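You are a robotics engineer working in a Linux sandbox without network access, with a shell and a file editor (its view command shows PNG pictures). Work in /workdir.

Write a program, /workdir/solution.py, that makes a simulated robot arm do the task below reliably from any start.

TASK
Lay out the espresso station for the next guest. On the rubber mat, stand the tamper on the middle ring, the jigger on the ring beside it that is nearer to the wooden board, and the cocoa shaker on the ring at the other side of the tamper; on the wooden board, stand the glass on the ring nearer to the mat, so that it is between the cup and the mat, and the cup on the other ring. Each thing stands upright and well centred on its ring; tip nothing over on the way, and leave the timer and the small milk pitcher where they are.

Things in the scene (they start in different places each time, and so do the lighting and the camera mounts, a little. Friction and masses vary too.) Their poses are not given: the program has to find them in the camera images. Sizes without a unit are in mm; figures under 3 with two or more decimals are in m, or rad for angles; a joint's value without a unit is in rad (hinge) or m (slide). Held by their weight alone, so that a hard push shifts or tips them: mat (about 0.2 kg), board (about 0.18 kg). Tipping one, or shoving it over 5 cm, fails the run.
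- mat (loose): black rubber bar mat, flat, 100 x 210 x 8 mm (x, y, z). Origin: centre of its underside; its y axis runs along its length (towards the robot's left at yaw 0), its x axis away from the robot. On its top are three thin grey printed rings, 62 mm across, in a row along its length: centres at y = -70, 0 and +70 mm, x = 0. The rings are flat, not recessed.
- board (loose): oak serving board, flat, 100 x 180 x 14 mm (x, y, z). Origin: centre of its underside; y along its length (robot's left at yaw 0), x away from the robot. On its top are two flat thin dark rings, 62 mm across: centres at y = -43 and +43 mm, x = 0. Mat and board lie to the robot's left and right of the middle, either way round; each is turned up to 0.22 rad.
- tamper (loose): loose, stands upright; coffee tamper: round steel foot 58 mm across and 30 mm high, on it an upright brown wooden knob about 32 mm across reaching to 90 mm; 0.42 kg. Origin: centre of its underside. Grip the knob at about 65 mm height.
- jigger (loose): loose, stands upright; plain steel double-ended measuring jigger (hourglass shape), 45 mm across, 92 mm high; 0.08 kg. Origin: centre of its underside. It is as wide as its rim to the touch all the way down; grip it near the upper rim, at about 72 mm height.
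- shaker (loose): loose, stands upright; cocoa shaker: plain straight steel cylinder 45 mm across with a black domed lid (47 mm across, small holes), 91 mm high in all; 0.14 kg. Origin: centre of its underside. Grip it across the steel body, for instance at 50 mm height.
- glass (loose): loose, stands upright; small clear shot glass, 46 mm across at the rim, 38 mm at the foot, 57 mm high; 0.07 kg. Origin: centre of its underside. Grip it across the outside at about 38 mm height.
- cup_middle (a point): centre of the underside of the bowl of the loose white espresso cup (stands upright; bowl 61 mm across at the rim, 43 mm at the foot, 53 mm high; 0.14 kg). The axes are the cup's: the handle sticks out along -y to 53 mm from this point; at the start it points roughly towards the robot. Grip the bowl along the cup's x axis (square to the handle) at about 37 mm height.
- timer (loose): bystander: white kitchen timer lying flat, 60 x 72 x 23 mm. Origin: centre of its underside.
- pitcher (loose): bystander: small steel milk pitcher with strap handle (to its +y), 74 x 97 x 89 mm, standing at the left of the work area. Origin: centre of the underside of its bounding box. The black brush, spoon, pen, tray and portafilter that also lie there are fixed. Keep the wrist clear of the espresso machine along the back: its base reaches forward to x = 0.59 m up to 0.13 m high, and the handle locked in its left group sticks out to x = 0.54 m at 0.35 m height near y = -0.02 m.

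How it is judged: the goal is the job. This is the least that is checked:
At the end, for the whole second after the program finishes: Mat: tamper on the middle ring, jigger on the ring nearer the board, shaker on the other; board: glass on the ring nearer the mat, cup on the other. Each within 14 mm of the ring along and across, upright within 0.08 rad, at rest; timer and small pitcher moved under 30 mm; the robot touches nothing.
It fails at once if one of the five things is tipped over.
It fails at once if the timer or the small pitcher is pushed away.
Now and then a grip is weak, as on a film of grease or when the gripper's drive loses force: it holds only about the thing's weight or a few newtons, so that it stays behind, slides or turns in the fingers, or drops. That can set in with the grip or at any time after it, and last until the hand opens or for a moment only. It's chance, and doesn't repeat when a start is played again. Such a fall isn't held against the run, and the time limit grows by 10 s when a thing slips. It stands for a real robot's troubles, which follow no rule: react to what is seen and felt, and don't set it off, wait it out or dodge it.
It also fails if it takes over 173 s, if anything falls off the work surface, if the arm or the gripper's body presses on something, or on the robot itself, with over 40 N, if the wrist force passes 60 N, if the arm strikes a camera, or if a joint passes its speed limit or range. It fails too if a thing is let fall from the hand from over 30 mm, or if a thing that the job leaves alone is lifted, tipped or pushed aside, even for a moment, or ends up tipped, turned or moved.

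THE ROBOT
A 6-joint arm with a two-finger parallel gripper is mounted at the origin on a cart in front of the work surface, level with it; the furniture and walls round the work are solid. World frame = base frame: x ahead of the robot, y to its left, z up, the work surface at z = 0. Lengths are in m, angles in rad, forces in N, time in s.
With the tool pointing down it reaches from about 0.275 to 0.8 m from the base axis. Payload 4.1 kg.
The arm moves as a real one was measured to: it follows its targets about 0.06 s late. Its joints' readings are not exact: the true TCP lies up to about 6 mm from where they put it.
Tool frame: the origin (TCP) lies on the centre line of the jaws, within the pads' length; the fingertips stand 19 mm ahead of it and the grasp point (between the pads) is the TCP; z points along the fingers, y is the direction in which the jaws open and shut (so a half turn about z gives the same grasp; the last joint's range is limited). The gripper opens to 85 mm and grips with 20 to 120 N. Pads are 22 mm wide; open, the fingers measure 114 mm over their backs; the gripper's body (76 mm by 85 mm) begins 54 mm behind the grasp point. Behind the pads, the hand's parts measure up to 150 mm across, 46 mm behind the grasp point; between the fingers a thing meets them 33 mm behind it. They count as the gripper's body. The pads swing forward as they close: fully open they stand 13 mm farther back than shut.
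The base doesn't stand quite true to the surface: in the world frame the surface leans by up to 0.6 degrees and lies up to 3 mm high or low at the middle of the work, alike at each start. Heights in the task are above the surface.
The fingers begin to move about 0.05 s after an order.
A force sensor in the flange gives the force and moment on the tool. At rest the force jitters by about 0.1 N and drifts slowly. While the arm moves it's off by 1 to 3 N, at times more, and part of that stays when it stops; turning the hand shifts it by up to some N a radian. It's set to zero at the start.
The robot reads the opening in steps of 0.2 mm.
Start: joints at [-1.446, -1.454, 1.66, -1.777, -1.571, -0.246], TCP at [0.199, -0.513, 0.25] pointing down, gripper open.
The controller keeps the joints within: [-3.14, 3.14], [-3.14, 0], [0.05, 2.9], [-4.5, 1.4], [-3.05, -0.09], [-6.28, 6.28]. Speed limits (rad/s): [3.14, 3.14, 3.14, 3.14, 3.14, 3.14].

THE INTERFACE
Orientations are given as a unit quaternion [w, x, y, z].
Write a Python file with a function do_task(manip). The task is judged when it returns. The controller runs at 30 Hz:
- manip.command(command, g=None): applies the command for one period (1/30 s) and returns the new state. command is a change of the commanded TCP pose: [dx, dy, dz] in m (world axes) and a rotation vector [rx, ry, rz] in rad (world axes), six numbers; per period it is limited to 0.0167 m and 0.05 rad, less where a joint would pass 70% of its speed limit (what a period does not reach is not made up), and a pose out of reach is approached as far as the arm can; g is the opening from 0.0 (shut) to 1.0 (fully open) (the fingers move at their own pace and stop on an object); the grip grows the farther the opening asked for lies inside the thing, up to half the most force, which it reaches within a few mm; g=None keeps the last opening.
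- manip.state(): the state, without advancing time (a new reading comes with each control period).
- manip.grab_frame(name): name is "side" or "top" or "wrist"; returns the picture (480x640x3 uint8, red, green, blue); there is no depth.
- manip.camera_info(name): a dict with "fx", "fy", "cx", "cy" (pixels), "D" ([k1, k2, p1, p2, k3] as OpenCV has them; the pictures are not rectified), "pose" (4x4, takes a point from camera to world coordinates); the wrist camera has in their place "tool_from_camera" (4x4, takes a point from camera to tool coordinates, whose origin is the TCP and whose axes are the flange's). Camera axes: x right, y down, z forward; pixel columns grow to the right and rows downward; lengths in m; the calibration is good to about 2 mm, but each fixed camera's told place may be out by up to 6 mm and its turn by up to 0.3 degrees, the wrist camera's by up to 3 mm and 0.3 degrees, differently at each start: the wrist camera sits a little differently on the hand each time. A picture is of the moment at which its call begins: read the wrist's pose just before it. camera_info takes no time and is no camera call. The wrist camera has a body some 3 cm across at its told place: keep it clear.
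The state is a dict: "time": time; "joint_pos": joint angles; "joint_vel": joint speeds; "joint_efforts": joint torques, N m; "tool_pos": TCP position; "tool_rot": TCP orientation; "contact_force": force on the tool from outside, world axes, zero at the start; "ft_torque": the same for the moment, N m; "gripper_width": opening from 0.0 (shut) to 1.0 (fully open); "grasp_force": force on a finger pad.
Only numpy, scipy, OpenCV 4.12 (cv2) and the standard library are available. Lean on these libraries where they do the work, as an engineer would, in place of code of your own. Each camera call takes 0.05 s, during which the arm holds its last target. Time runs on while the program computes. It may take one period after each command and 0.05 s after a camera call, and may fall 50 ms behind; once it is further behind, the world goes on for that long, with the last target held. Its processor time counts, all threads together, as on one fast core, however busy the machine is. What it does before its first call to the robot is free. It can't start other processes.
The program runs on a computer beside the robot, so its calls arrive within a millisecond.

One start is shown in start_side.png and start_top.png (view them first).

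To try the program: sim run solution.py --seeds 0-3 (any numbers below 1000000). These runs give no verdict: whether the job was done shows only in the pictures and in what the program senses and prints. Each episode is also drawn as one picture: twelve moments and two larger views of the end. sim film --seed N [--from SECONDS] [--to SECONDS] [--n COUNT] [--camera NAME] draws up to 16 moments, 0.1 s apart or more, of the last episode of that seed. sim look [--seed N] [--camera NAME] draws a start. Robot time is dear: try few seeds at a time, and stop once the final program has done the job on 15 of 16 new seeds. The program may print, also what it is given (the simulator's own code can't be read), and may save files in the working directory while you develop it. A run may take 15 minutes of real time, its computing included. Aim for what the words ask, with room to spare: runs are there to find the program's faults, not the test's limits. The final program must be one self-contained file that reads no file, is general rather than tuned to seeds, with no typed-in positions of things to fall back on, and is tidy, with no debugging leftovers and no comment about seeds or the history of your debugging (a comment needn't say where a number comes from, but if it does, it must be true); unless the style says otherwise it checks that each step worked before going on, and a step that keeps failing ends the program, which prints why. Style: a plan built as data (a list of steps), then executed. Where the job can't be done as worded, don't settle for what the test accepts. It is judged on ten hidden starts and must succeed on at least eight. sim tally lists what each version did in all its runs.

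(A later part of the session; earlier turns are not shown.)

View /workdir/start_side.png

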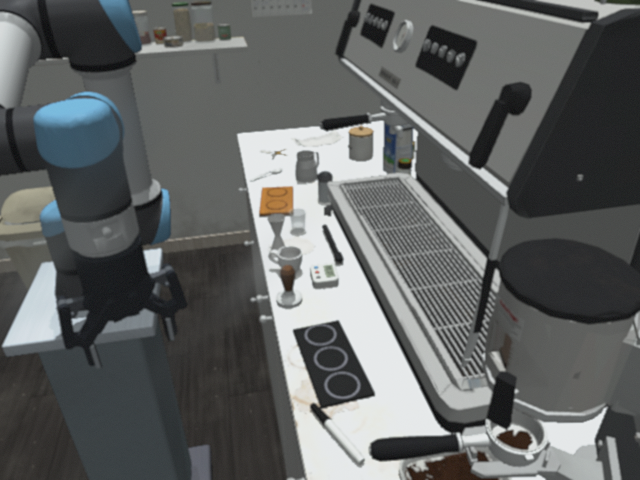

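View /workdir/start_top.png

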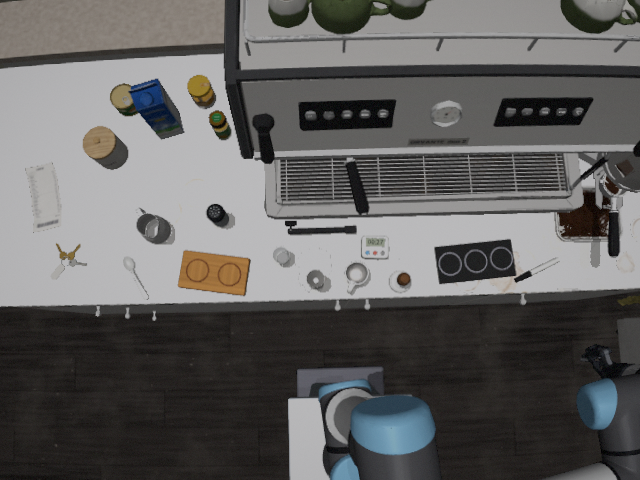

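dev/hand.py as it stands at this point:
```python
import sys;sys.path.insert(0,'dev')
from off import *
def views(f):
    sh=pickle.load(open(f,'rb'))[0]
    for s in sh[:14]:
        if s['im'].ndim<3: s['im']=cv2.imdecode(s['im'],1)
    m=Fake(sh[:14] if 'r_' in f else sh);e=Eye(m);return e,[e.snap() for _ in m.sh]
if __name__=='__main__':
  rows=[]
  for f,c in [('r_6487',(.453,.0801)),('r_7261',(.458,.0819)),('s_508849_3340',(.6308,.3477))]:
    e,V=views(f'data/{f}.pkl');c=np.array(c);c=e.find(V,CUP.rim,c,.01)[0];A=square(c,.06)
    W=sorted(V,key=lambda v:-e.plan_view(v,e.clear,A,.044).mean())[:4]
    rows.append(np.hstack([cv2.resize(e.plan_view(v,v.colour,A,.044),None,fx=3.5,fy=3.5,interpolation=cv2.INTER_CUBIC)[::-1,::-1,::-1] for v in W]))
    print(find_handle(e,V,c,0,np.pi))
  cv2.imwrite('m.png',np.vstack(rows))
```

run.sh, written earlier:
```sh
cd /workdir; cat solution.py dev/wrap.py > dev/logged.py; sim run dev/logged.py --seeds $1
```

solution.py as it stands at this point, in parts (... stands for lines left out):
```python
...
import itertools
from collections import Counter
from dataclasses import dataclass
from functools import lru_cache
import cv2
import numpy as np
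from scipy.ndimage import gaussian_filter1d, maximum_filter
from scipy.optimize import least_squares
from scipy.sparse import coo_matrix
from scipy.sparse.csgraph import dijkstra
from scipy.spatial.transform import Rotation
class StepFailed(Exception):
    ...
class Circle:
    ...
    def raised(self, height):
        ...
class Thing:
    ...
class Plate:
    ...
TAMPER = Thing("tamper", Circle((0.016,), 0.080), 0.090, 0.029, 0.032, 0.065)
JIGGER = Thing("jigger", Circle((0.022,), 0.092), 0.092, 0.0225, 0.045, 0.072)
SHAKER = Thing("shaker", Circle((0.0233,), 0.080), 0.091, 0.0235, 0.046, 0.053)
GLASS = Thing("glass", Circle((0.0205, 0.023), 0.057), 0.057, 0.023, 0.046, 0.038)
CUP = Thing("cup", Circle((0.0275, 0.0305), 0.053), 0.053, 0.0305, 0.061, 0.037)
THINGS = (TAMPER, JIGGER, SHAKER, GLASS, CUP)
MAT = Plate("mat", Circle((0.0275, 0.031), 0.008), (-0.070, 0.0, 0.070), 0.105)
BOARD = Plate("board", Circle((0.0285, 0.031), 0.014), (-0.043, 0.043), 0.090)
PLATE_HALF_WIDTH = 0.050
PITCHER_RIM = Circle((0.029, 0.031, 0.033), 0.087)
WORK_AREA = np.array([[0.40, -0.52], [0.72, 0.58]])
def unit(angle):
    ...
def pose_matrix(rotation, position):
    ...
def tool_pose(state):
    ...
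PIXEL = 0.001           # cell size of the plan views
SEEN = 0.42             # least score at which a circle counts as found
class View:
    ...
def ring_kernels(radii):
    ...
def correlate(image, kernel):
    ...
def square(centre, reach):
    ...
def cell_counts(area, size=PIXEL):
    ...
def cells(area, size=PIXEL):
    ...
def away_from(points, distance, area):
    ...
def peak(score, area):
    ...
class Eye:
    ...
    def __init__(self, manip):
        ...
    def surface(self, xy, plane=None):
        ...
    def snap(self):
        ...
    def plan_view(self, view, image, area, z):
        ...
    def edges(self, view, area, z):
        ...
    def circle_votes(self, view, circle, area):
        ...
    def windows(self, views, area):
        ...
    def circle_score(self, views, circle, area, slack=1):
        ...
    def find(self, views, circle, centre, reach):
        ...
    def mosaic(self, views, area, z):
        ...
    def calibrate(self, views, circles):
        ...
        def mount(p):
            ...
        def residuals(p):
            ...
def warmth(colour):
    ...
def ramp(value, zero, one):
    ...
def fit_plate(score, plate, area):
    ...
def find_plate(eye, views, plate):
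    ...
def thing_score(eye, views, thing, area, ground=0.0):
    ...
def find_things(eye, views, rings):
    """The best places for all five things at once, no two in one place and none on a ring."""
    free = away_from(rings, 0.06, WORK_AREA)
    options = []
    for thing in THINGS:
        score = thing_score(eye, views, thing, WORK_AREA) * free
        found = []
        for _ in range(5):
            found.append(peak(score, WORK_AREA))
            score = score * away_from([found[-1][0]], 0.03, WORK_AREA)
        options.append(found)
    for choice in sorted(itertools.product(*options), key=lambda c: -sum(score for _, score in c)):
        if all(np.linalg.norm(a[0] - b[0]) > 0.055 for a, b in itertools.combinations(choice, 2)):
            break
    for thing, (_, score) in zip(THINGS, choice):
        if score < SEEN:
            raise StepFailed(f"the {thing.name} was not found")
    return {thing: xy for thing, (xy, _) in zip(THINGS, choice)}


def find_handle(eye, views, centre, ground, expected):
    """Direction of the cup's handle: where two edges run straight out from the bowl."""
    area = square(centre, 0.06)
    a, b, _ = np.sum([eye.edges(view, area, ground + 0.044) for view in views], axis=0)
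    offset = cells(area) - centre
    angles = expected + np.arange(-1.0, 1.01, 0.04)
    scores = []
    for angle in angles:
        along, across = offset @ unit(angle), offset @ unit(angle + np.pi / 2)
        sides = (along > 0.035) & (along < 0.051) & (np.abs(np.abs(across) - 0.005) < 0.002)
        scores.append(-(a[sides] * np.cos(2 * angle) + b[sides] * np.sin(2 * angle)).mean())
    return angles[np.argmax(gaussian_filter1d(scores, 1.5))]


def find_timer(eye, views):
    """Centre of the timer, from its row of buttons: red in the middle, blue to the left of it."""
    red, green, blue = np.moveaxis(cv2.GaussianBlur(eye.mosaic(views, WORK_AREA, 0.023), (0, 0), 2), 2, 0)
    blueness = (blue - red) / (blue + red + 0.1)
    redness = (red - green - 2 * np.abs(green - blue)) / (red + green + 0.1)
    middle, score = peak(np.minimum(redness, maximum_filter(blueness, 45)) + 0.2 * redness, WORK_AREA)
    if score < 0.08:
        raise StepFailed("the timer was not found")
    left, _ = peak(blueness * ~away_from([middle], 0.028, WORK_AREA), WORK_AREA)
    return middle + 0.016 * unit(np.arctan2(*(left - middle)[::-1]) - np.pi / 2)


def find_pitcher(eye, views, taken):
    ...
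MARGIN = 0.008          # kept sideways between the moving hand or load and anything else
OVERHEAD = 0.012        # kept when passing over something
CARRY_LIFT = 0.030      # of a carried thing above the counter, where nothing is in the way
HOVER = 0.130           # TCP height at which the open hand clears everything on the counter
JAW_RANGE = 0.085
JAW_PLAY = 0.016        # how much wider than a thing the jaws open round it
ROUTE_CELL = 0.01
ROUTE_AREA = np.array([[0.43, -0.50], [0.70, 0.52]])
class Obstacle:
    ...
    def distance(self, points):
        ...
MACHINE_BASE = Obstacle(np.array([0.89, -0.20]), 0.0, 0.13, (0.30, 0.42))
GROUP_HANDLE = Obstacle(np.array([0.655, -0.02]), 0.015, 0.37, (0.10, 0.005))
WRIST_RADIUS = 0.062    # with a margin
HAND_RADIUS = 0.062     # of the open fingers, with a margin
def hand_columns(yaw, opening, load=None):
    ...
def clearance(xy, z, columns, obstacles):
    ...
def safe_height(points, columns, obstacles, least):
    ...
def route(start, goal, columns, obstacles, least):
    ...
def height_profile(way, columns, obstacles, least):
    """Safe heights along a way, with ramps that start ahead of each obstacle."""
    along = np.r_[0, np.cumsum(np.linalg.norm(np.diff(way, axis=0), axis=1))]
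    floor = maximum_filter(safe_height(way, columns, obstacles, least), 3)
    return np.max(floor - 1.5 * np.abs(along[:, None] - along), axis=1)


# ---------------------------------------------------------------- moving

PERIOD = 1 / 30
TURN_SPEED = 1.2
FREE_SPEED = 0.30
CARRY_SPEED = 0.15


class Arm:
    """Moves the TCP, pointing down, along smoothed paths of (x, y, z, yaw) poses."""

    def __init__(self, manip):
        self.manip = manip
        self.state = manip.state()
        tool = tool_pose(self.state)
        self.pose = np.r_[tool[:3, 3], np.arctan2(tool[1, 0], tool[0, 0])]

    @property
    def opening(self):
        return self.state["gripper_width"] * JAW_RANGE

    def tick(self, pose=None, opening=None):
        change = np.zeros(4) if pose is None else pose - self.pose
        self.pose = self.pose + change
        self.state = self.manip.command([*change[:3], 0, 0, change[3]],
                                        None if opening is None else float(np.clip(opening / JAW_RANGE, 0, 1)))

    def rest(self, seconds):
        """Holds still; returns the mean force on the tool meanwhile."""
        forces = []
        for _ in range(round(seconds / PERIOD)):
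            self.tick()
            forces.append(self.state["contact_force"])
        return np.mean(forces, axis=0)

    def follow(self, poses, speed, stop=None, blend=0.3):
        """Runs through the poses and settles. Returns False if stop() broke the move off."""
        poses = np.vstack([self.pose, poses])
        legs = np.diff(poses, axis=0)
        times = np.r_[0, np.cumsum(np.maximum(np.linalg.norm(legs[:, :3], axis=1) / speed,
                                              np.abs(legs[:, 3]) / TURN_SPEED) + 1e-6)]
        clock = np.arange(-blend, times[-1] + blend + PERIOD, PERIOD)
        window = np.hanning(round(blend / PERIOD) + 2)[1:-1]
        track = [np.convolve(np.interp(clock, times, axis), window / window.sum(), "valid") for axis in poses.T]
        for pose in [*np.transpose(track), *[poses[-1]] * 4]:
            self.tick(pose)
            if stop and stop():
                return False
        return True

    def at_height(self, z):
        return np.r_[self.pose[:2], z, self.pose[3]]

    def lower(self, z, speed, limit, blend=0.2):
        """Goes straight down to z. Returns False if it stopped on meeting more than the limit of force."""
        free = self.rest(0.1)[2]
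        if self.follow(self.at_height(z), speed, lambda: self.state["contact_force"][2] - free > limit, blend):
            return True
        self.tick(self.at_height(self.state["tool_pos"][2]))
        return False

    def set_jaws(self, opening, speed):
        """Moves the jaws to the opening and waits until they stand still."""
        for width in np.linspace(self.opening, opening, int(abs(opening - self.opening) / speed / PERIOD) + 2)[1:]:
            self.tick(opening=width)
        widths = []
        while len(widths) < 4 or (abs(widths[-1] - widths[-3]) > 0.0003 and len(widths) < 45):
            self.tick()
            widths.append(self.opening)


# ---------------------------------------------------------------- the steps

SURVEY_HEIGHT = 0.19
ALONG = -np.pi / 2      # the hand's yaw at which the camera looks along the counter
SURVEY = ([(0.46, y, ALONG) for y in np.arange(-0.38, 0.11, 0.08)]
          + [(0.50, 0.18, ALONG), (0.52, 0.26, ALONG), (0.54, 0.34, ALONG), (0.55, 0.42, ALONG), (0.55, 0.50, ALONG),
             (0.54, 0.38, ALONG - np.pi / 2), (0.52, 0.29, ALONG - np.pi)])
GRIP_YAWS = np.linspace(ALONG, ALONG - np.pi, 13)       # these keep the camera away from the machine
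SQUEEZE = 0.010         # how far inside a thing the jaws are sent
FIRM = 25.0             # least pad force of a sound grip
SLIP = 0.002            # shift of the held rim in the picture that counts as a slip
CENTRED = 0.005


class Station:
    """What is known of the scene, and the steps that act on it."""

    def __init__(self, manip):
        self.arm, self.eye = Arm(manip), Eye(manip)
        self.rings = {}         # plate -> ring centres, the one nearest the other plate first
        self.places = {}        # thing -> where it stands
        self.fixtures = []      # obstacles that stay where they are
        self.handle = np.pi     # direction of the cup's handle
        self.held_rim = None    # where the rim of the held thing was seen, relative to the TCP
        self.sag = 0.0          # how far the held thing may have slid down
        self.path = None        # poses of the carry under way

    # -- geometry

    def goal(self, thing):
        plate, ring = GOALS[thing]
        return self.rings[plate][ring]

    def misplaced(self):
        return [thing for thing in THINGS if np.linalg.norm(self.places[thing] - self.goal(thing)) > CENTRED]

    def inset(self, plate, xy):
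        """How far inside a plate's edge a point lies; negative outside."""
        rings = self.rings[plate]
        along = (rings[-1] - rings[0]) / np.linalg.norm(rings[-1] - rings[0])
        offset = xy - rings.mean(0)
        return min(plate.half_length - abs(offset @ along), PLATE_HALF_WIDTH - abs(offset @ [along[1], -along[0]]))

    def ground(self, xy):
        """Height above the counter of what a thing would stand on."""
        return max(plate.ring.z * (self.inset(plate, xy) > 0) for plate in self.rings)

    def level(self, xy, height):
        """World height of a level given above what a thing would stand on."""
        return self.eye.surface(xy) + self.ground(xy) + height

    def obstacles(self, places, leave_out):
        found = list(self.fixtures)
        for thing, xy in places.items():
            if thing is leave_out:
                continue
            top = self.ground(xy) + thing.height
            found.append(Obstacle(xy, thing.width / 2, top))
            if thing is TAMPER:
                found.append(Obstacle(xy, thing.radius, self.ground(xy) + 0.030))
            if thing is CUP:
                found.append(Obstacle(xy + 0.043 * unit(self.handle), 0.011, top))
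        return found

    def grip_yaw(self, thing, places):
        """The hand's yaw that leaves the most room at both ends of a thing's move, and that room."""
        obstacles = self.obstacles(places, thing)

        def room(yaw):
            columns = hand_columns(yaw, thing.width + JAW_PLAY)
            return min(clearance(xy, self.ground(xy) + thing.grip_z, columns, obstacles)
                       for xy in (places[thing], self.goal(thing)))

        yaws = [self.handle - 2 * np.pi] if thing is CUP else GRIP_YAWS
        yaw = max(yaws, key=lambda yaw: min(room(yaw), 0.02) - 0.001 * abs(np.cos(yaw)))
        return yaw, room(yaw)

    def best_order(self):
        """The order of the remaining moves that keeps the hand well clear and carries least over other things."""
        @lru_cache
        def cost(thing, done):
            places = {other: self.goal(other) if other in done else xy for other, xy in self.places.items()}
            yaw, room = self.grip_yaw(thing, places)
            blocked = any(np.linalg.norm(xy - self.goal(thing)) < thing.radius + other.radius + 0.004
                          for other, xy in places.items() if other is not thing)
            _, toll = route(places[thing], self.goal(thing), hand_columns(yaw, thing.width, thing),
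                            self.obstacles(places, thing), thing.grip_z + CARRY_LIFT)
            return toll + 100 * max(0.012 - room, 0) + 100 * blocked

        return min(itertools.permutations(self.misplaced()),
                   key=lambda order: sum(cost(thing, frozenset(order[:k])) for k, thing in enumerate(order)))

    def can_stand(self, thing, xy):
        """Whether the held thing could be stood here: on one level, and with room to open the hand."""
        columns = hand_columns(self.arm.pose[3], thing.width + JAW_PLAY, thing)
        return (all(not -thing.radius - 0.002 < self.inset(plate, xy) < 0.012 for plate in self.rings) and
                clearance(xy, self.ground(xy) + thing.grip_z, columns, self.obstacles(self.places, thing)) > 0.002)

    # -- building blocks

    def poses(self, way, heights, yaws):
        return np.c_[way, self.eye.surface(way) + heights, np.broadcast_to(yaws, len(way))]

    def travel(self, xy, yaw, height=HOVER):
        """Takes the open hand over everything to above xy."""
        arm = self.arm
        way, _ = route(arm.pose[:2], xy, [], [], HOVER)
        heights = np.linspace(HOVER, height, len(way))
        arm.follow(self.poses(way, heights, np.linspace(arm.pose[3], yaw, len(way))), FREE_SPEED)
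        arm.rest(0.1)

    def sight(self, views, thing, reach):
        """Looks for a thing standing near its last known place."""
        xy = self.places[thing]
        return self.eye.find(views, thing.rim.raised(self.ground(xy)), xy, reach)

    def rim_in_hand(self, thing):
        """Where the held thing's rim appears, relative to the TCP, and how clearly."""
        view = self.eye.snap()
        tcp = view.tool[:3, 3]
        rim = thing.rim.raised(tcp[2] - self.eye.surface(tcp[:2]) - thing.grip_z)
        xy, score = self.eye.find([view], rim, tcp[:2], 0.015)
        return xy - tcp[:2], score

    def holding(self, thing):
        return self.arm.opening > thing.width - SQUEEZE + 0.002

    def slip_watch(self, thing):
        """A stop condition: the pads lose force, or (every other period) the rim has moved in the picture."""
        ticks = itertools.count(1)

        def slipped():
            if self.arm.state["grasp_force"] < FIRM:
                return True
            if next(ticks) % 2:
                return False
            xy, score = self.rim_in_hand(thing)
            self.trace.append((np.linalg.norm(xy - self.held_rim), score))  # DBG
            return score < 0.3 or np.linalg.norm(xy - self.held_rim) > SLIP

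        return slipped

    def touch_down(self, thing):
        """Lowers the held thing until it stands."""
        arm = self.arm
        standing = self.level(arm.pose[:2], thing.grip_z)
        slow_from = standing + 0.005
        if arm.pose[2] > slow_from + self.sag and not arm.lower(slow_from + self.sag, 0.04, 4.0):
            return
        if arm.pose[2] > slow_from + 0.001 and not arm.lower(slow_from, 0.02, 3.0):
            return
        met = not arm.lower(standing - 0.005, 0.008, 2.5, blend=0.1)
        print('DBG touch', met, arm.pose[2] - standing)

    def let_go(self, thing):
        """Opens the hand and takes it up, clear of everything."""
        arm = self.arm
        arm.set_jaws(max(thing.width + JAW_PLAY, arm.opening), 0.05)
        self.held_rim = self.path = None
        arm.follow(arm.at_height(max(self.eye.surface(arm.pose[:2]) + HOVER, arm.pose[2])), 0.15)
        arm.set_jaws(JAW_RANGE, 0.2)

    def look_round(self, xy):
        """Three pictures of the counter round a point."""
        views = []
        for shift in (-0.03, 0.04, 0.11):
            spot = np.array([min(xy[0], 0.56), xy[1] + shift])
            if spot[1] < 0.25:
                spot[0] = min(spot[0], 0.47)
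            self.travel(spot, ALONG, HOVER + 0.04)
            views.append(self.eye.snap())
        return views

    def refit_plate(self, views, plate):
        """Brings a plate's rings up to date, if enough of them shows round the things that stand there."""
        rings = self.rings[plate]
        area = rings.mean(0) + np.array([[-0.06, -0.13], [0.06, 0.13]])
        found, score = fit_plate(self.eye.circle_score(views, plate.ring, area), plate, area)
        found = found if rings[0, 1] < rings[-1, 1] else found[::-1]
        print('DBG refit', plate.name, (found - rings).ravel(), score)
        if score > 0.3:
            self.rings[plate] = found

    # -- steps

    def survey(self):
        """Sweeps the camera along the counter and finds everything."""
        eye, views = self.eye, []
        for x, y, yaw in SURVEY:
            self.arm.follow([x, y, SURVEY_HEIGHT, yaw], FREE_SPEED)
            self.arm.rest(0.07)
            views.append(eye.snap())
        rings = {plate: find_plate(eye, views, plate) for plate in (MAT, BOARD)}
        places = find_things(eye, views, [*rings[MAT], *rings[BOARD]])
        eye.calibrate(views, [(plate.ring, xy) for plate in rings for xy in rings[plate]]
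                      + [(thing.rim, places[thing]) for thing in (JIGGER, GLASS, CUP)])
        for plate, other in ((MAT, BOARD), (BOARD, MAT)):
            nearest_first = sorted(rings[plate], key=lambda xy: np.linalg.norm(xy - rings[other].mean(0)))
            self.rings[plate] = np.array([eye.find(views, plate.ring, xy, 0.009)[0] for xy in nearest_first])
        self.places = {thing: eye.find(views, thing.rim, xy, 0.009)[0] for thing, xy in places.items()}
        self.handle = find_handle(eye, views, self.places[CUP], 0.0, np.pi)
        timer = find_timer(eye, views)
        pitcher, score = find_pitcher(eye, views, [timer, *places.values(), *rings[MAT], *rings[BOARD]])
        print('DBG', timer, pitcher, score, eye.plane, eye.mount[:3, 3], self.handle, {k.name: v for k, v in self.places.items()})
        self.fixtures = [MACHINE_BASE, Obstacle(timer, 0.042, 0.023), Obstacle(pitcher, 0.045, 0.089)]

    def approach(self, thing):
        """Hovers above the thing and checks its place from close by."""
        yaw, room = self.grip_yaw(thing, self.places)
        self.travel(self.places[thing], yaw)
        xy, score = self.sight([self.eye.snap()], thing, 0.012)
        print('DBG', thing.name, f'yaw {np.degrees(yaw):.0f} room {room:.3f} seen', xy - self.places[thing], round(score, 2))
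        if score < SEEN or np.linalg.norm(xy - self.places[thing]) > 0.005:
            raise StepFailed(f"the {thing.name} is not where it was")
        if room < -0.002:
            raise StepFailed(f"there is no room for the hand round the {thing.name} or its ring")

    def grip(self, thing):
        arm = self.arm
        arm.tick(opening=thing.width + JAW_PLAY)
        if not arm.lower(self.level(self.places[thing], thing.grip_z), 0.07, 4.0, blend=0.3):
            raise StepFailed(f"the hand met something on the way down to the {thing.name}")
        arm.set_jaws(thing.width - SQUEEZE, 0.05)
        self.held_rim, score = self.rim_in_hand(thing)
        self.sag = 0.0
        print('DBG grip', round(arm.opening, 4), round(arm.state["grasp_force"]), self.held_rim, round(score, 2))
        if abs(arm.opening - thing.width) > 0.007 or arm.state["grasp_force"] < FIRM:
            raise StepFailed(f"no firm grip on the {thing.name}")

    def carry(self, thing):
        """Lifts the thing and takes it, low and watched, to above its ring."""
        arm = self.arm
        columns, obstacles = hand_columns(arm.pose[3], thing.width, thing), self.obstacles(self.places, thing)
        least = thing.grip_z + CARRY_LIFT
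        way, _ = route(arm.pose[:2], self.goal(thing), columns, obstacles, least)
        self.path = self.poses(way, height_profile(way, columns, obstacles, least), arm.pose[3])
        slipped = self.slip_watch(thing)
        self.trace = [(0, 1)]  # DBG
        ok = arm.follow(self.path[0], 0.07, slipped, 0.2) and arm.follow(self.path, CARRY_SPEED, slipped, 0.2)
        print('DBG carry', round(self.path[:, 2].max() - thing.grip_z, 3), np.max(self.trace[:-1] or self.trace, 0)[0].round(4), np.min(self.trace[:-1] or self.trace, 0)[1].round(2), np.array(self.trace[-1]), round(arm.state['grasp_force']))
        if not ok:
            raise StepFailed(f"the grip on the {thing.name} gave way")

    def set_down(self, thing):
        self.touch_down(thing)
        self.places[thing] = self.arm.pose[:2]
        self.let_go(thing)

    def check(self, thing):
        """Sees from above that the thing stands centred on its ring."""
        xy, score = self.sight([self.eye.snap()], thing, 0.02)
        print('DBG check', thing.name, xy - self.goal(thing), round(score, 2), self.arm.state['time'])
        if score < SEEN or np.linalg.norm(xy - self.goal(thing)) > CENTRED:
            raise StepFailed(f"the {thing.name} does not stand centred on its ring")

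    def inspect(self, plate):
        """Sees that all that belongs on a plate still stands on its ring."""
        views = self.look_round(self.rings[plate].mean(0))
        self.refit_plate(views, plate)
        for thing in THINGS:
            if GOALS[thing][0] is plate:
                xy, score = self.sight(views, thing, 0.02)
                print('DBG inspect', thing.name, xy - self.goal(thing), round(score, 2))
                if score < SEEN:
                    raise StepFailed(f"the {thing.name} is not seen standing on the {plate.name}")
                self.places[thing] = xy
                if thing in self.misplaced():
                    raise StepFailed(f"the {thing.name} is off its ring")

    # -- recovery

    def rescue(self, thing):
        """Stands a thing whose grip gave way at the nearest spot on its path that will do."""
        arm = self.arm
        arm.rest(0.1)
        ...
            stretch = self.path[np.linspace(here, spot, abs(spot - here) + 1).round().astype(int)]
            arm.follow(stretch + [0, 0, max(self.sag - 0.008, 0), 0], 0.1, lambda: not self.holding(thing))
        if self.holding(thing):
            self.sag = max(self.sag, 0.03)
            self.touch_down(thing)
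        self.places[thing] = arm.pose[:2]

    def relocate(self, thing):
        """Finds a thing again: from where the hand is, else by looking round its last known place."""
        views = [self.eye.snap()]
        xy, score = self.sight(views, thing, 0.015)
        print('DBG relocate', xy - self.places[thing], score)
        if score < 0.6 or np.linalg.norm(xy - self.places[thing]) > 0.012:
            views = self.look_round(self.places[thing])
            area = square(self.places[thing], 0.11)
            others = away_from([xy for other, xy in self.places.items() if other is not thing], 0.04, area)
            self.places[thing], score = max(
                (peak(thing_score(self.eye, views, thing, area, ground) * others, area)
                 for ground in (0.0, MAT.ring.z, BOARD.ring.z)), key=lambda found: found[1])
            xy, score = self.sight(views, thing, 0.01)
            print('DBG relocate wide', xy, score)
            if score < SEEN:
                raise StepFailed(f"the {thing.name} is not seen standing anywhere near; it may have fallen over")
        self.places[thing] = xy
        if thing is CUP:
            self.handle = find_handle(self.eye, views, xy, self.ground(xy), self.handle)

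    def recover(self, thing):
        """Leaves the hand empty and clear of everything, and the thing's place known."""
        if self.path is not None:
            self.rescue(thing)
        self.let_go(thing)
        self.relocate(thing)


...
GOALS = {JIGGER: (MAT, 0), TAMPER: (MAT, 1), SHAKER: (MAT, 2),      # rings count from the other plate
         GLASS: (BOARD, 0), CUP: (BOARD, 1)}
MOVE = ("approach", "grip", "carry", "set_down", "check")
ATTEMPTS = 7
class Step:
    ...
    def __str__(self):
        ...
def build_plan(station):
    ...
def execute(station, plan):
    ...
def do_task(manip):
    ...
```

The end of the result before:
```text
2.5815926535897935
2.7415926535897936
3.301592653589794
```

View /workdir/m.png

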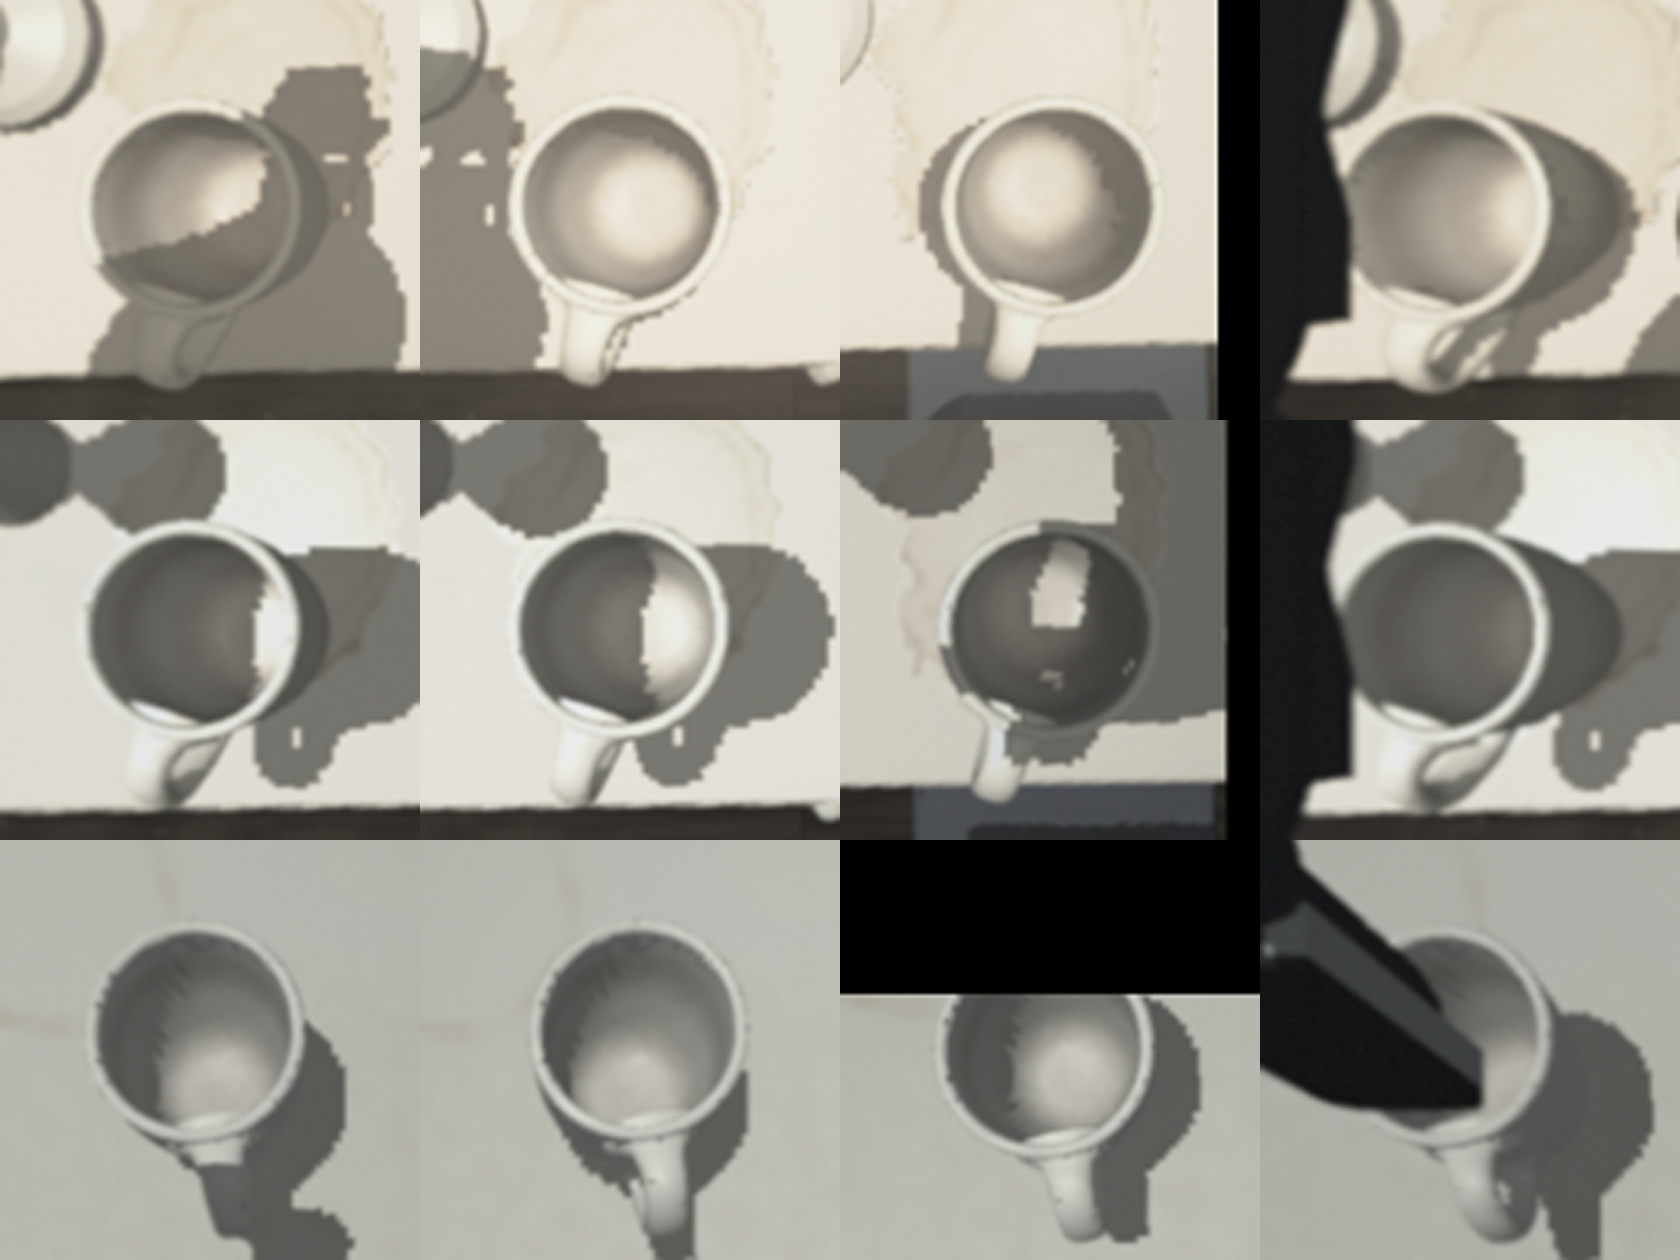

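```bash
cd /workdir; python3 - <<'E'
s=open('solution.py').read()
a=s.index("def find_handle(");b=s.index("def find_timer(")
s=s[:a]+'''def find_handle(eye, views, centre, ground, expected):
    """Direction of the cup's handle: where two edges run straight out from the bowl and end in a tip."""
    area = square(centre, 0.06)
    a, b, _ = np.sum([eye.edges(view, window, ground + 0.042) for view in views
                      if np.linalg.norm(view.tool[:2, 3] - centre) < 0.24 for window in [area]], axis=0)
    offset = cells(area) - centre
    angles = expected + np.arange(-1.0, 1.01, 0.04)
    scores = []
    for angle in angles:
        along, across = offset @ unit(angle), offset @ unit(angle + np.pi / 2)
        crosswise = a * np.cos(2 * angle) + b * np.sin(2 * angle)
        left, right = (-crosswise[(np.abs(along - 0.042) < 0.008) & (np.abs(across - side) < 0.0015)].mean()
                       for side in (0.006, -0.006))
        tip = crosswise[(np.abs(along - 0.052) < 0.002) & (np.abs(across) < 0.004)].mean()
        scores.append(min(left, right) + (left + right + tip) / 3)
    return angles[np.argmax(gaussian_filter1d(scores, 1.0))]


'''.replace("view, window, ground","view, area, ground").replace(" for window in [area]","")+s[b:]
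s=s.replace("heights = np.linspace(HOVER, height, len(way))","heights = np.linspace(arm.pose[2] - self.eye.surface(arm.pose[:2]), height, len(way))")
s=s.replace('''        xy, score = self.sight([self.eye.snap()], thing, 0.02)
''','''        xy, score = self.sight([self.eye.snap()], thing)
''').replace("self.sight([self.eye.snap()], thing, 0.012)","self.sight([self.eye.snap()], thing)").replace("self.sight(views, thing, 0.015)","self.sight(views, thing)").replace("self.sight(views, thing, 0.01)","self.sight(views, thing)")
s=s.replace("def sight(self, views, thing, reach):","def sight(self, views, thing):").replace("self.ground(xy)), xy, reach)","self.ground(xy)), xy, 0.010)")
s=s.replace('''Looks for a thing standing near its last known place."""''','''Looks for a thing standing at its last known place; farther off, a ring could pass for a rim."""''')
a=s.index("    def refit_plate(");b=s.index("    # -- steps")
s=s[:a]+'''    def refit_plate(self, views, plate):
        """Updates a plate's rings if they clearly show somewhere else than before."""
        rings = self.rings[plate]
        area = rings.mean(0) + np.array([[-0.06, -0.13], [0.06, 0.13]])
        score = self.eye.circle_score(views, plate.ring, area)
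        before = score[tuple(np.round((rings - area[0]) / PIXEL).astype(int).T)].mean()
        found, now = fit_plate(score, plate, area)
        print('DBG refit', plate.name, (found.mean(0) - rings.mean(0)), round(before, 2), round(now, 2))
        if now > max(0.35, 1.6 * before):
            self.rings[plate] = found if rings[0, 1] < rings[-1, 1] else found[::-1]

'''+s[b:]
a=s.index("        for thing in THINGS:\n            if GOALS[thing][0] is plate:");b=s.index("    # -- recovery")
s=s[:a]+'''        things = [thing for thing in THINGS if GOALS[thing][0] is plate]
        for thing in things:
            xy, score = self.sight(views, thing)
            print('DBG inspect', thing.name, xy - self.goal(thing), round(score, 2))
            self.places[thing] = xy if score >= SEEN else self.search(views, thing)
        for thing in set(things) & set(self.misplaced()):
            raise StepFailed(f"the {thing.name} is off its ring")

'''+s[b:]
a=s.index("    def relocate(");b=s.index("    def recover(")
s=s[:a]+'''    def search(self, views, thing):
        """The place of a thing that stands somewhere in the neighbourhood of its last known place."""
        area = square(self.places[thing], 0.11)
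        free = away_from([xy for other, xy in self.places.items() if other is not thing], 0.04, area)
        xy, _ = max((peak(thing_score(self.eye, views, thing, area, ground) * free, area)
                     for ground in (0.0, MAT.ring.z, BOARD.ring.z)), key=lambda found: found[1])
        xy, score = self.eye.find(views, thing.rim.raised(self.ground(xy)), xy, 0.008)
        print('DBG search', xy, score)
        if score < SEEN:
            raise StepFailed(f"the {thing.name} is not seen standing anywhere near; it may have fallen over")
        return xy

    def relocate(self, thing):
        """Finds a thing again: from where the hand is, else by looking round."""
        views = [self.eye.snap()]
        xy, score = self.sight(views, thing)
        print('DBG relocate', xy - self.places[thing], score)
        if score < SEEN + 0.05 or np.linalg.norm(xy - self.places[thing]) > 0.007:
            views = self.look_round(self.places[thing])
            for plate in self.rings:
                if self.inset(plate, self.places[thing]) > -0.06:
                    self.refit_plate(views, plate)
            xy = self.search(views, thing)
            if thing is CUP:
                self.handle = find_handle(self.eye, views, xy, self.ground(xy), self.handle)
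        self.places[thing] = xy

'''+s[b:]
open('solution.py','w').write(s)
E
python3 dev/hand.py && bash dev/run.sh 3-6
```

```text
2.8615926535897938
2.7015926535897936
3.301592653589794
seed 3: ran (105.81 s, 6.92 s of it while the program computed)
  peaks (forces smoothed over 0.04 s; joint_speed as a share of its limit): {'wrist_N': 12.84, 'joint_speed': 0.42}
  printed:
    DBG [ 0.5321 -0.0743] [0.5909 0.4912] 0.5641865730285645 [ 0.0032  0.0006 -0.0059] [ 0.0732  0.0052 -0.122 ] 2.6615926535897936 {'tamper': array([ 0.4395, -0.1343]), 'jigger': array([0.4457, 0.0902]), 'shaker': array([0.6227, 0.3389]), 'glass': array([0.5204, 0.1604]), 'cup': array([ 0.4567, -0.025 ])}
    DBG shaker yaw -90 room 0.049 seen [ 0.0009 -0.0021] 0.89
    DBG grip 0.0446 60 [ 0.0007 -0.0057] 0.56
    DBG carry 0.031 0.0002 0.55 [0.0001 0.5795] 61
    DBG touch True -0.0001175677836952882
    DBG check shaker [-0.0005 -0.002 ] 0.78 35.3917
    DBG cup yaw -208 room 0.027 seen [-0.0005  0.0023] 0.71
    DBG grip 0.0579 61 [-0.0017  0.0016] 0.75
    DBG carry 0.099 0.0012 0.7 [0.0006 0.7664] 64
    DBG touch True 0.00132119844694302
    DBG check cup [-0.0012  0.001 ] 0.81 51.4917
    DBG tamper yaw -90 room 0.036 seen [-0.0004 -0.0012] 0.77
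    DBG grip 0.0305 59 [ 0.0002 -0.0007] 0.62
    DBG carry 0.107 0.0007 0.44 [0.0001 0.6075] 60
    DBG touch True 0.0004878444679193711
    DBG check tamper [-0.0004 -0.0011] 0.48 68.7583
    DBG jigger yaw -90 room 0.043 seen [ 0.0004 -0.0001] 0.84
    DBG grip 0.0425 60 [ 0.0004 -0.0015] 0.72
    DBG carry 0.033 0.0004 0.7 [0.0003 0.7831] 61
    DBG touch True 0.000348907174015492
    DBG check jigger [ 0.0006 -0.0006] 0.67 80.325
    DBG glass yaw -150 room 0.017 seen [-0.0005 -0.0009] 0.82
    DBG grip 0.0417 60 [-0.0006 -0.0006] 0.68
    DBG carry 0.035 0.0007 0.55 [0.0003 0.707 ] 61
    DBG touch True 0.0005240273377597818
    DBG check glass [-0.0006  0.0001] 0.86 96.025
    DBG refit board [0.0002 0.0004] 0.68 0.69
    DBG inspect glass [ 0.0005 -0.0001] 0.79
    DBG inspect cup [-0.0005  0.0003] 0.87
    DBG refit mat [0.     0.0002] 0.49 0.49
    DBG inspect tamper [-0.0009 -0.0003] 0.62
    DBG inspect jigger [ 0.0002 -0.    ] 0.78
    DBG inspect shaker [-0.0006 -0.0016] 0.75
    Done after 104 s: all five things stand on their rings.
    LOG /workdir/data/r_8237.pkl
seed 4: ran (105.16 s, 4.59 s of it while the program computed)
  peaks (forces smoothed over 0.04 s; joint_speed as a share of its limit): {'wrist_N': 7.66, 'joint_speed': 0.52}
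  printed:
    DBG [ 0.538  -0.0697] [0.5959 0.4974] 0.6509982943534851 [-0.0009 -0.0084 -0.0065] [ 0.072   0.0047 -0.1229] 3.021592653589794 {'tamper': array([ 0.4464, -0.1263]), 'jigger': array([0.4506, 0.0845]), 'shaker': array([ 0.4495, -0.0146]), 'glass': array([0.5199, 0.1651]), 'cup': array([0.6319, 0.3371])}
    DBG tamper yaw -120 room 0.020 seen [-0.0004 -0.0007] 0.88
    DBG grip 0.03 59 [ 0.0005 -0.0011] 0.74
    DBG carry 0.032 0.0004 0.64 [0.0003 0.6378] 60
    DBG touch True 0.0012286823781552936
    DBG check tamper [ 0.0004 -0.0019] 0.49 32.8917
    DBG shaker yaw -90 room 0.025 seen [ 0.0003 -0.002 ] 0.87
    DBG grip 0.0445 60 [ 0.001  -0.0055] 0.42
    DBG carry 0.038 0.001 0.38 [0.0005 0.4373] 61
    DBG touch True 0.0012788119422090793
    DBG check shaker [-0.0002 -0.0017] 0.78 47.9083
    DBG jigger yaw -135 room 0.022 seen [ 0.0005 -0.0002] 0.9
    DBG grip 0.0427 60 [-0.0002 -0.0013] 0.68
    DBG carry 0.031 0.0003 0.65 [0.0002 0.6611] 61
    DBG touch True 0.0011438613099014616
    DBG check jigger [ 0.0007 -0.    ] 0.83 62.2417
    DBG cup yaw -187 room 0.045 seen [ 0.002 -0.   ] 0.73
    DBG grip 0.0579 63 [ 0.0016 -0.0011] 0.68
    DBG carry 0.027 0.0 0.68 [0.0001 0.6767] 16
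    68.5 s, carry cup: the grip on the cup gave way
    DBG rescue [-0.0029  0.0007] 0.6692048907279968 0.05775620608899298 64.14556573319715 True [ 0.6319  0.3371  0.0463 -3.2616]
    DBG touch True 0.0034306813157995095
    DBG relocate [ 0.0013 -0.0002] 0.7470664381980896
    DBG cup yaw -187 room 0.044 seen [ 0.0002 -0.    ] 0.76
    DBG grip 0.0579 64 [-0.0003 -0.0009] 0.71
    DBG carry 0.027 0.0003 0.7 [0.0002 0.7162] 64
    DBG touch True -0.0013109498113942977
    DBG check cup [-0.0008 -0.0014] 0.76 82.9583
    DBG glass yaw -150 room 0.017 seen [-0.0002 -0.0004] 0.6
    DBG grip 0.0428 60 [-0.0002 -0.0007] 0.61
    DBG carry 0.029 0.001 0.58 [0.0008 0.6242] 61
    DBG touch True 2.1556180102536016e-05
    DBG check glass [ 0.0004 -0.0002] 0.71 94.525
    DBG refit board [0.0009 0.0004] 0.73 0.73
    DBG inspect glass [0.001  0.0004] 0.79
    DBG inspect cup [-0.0002 -0.0022] 0.75
    DBG refit mat [0.0002 0.    ] 0.57 0.57
    DBG inspect tamper [-0.0007  0.0002] 0.75
    DBG inspect jigger [0.0002 0.0005] 0.86
    DBG inspect shaker [-0.0003 -0.0001] 0.67
    Done after 103 s: all five things stand on their rings.
    LOG /workdir/data/r_6186.pkl
seed 5: ran (95.72 s, 4.69 s of it while the program computed)
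  peaks (forces smoothed over 0.04 s; joint_speed as a share of its limit): {'wrist_N': 12.76, 'joint_speed': 0.49}
  printed:
    DBG [ 0.5319 -0.0764] [0.581 0.506] 0.5883829593658447 [ 0.0003  0.0027 -0.0014] [ 0.0713  0.0043 -0.1226] 3.4215926535897943 {'tamper': array([0.6268, 0.3353]), 'jigger': array([ 0.4524, -0.0167]), 'shaker': array([0.5098, 0.1687]), 'glass': array([ 0.4537, -0.1289]), 'cup': array([0.4551, 0.0934])}
    DBG shaker yaw -135 room 0.023 seen [-0.0007 -0.0006] 0.92
    DBG grip 0.0445 60 [-0.0031 -0.0041] 0.41
    DBG carry 0.03 0.0011 0.37 [0.0002 0.3914] 61
    DBG touch True -0.000499975442307829
    DBG check shaker [-0.0009 -0.001 ] 0.8 33.4083
    DBG tamper yaw -90 room 0.035 seen [ 0.0017 -0.0013] 0.9
    DBG grip 0.0305 59 [ 0.0004 -0.0013] 0.74
    DBG carry 0.03 0.0006 0.61 [0.0006 0.6817] 60
    DBG touch True 0.0001980118179290835
    DBG check tamper [-0.0004 -0.0026] 0.56 44.6583
    DBG jigger yaw -90 room 0.044 seen [ 0.0005 -0.0001] 0.85
    DBG grip 0.0423 60 [ 0.0004 -0.0007] 0.69
    DBG carry 0.065 0.0006 0.68 [0.0002 0.8003] 61
    DBG touch True -0.0010279889250969787
    DBG check jigger [ 0.0004 -0.0014] 0.79 58.625
    DBG cup yaw -164 room 0.052 seen [-0.0016  0.0005] 0.7
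    DBG grip 0.0581 61 [-0.0015 -0.001 ] 0.68
    DBG carry 0.069 0.0009 0.67 [0.0002 0.6941] 64
    DBG touch True 0.003353446061287825
    DBG check cup [ 0.0003 -0.    ] 0.86 74.4583
    DBG glass yaw -135 room 0.023 seen [-0.0003 -0.0006] 0.76
    DBG grip 0.0428 59 [-0.0008 -0.0014] 0.67
    DBG carry 0.031 0.0006 0.61 [0.0001 0.7045] 61
    DBG touch True 0.0013843775334096836
    DBG check glass [-0.     -0.0002] 0.77 86.3083
    DBG refit board [ 0.0006 -0.0001] 0.74 0.74
    DBG inspect glass [-0.0002 -0.0001] 0.75
    DBG inspect cup [0.0004 0.0004] 0.88
    DBG refit mat [0.0003 0.    ] 0.53 0.53
    DBG inspect tamper [-0.0006 -0.0008] 0.66
    DBG inspect jigger [-0.     -0.0004] 0.75
    DBG inspect shaker [-0.0001 -0.0013] 0.74
    Done after 94 s: all five things stand on their rings.
    LOG /workdir/data/r_6653.pkl
seed 6: ran (109.1 s, 6.0 s of it while the program computed)
  peaks (forces smoothed over 0.04 s; joint_speed as a share of its limit): {'wrist_N': 10.9, 'joint_speed': 0.57}
  printed:
    DBG [ 0.5348 -0.0779] [0.5897 0.5031] 0.5819184184074402 [ 0.0038  0.0018 -0.0051] [ 0.0733  0.0046 -0.1219] 2.7815926535897937 {'tamper': array([0.4397, 0.0924]), 'jigger': array([ 0.4387, -0.1375]), 'shaker': array([0.6225, 0.3339]), 'glass': array([ 0.4517, -0.0183]), 'cup': array([0.5168, 0.1544])}
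    DBG jigger yaw -90 room 0.028 seen [ 0.0002 -0.0003] 0.91
    DBG grip 0.0425 60 [ 0.0001 -0.0012] 0.77
    DBG carry 0.035 0.0003 0.73 [0.0002 0.771 ] 61
    DBG touch True 0.0006243675301869367
    DBG check jigger [0.0001 0.0003] 0.89 33.75
    DBG cup yaw -201 room 0.022 seen [-0.0005  0.0022] 0.68
    DBG grip 0.0579 62 [-0.0006  0.0004] 0.68
    DBG carry 0.033 0.0009 0.66 [0.0004 0.6676] 64
    DBG touch True 0.0007546237375878617
    DBG check cup [-0.0014 -0.0002] 0.66 47.1333
    DBG glass yaw -255 room 0.028 seen [0.0001 0.0031] 0.61
    DBG grip 0.0428 60 [-0.0011  0.0033] 0.63
    DBG carry 0.045 0.001 0.57 [0.0006 0.6048] 61
    DBG touch True 0.000264611052263386
    DBG check glass [-0.0003  0.003 ] 0.7 61.7
    DBG shaker yaw -90 room 0.026 seen [ 0.0005 -0.0015] 0.91
    DBG grip 0.0446 60 [ 0.0007 -0.006 ] 0.46
    DBG carry 0.086 0.0007 0.43 [0.0002 0.4617] 61
    DBG touch True 0.0010638668406802443
    DBG check shaker [-0.0004 -0.0009] 0.79 83.9667
    DBG tamper yaw -90 room 0.022 seen [-0.0004 -0.0003] 0.87
    DBG grip 0.0299 59 [ 0.0001 -0.0004] 0.76
    DBG carry 0.035 0.0005 0.7 [0.0002 0.7371] 60
    DBG touch True 0.0011609422921345786
    DBG check tamper [-0.0004 -0.0005] 0.5 99.9667
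    DBG refit mat [ 0.0004 -0.    ] 0.59 0.58
    DBG inspect tamper [-0.0012  0.0003] 0.73
    DBG inspect jigger [-0.0001  0.0001] 0.83
    DBG inspect shaker [-0.0004  0.0002] 0.75
    DBG refit board [-0.      0.0001] 0.76 0.76
    DBG inspect glass [-0.0006  0.0001] 0.79
    DBG inspect cup [ 0.0007 -0.0027] 0.73
    Done after 107 s: all five things stand on their rings.
    LOG /workdir/data/r_5663.pkl
seed 3 drawn, picture: /workdir/pics/film_11_3.png
seed 4 drawn, picture: /workdir/pics/film_11_4.png
seed 5 drawn, picture: /workdir/pics/film_11_5.png
seed 6 drawn, picture: /workdir/pics/film_11_6.png
4 run
```

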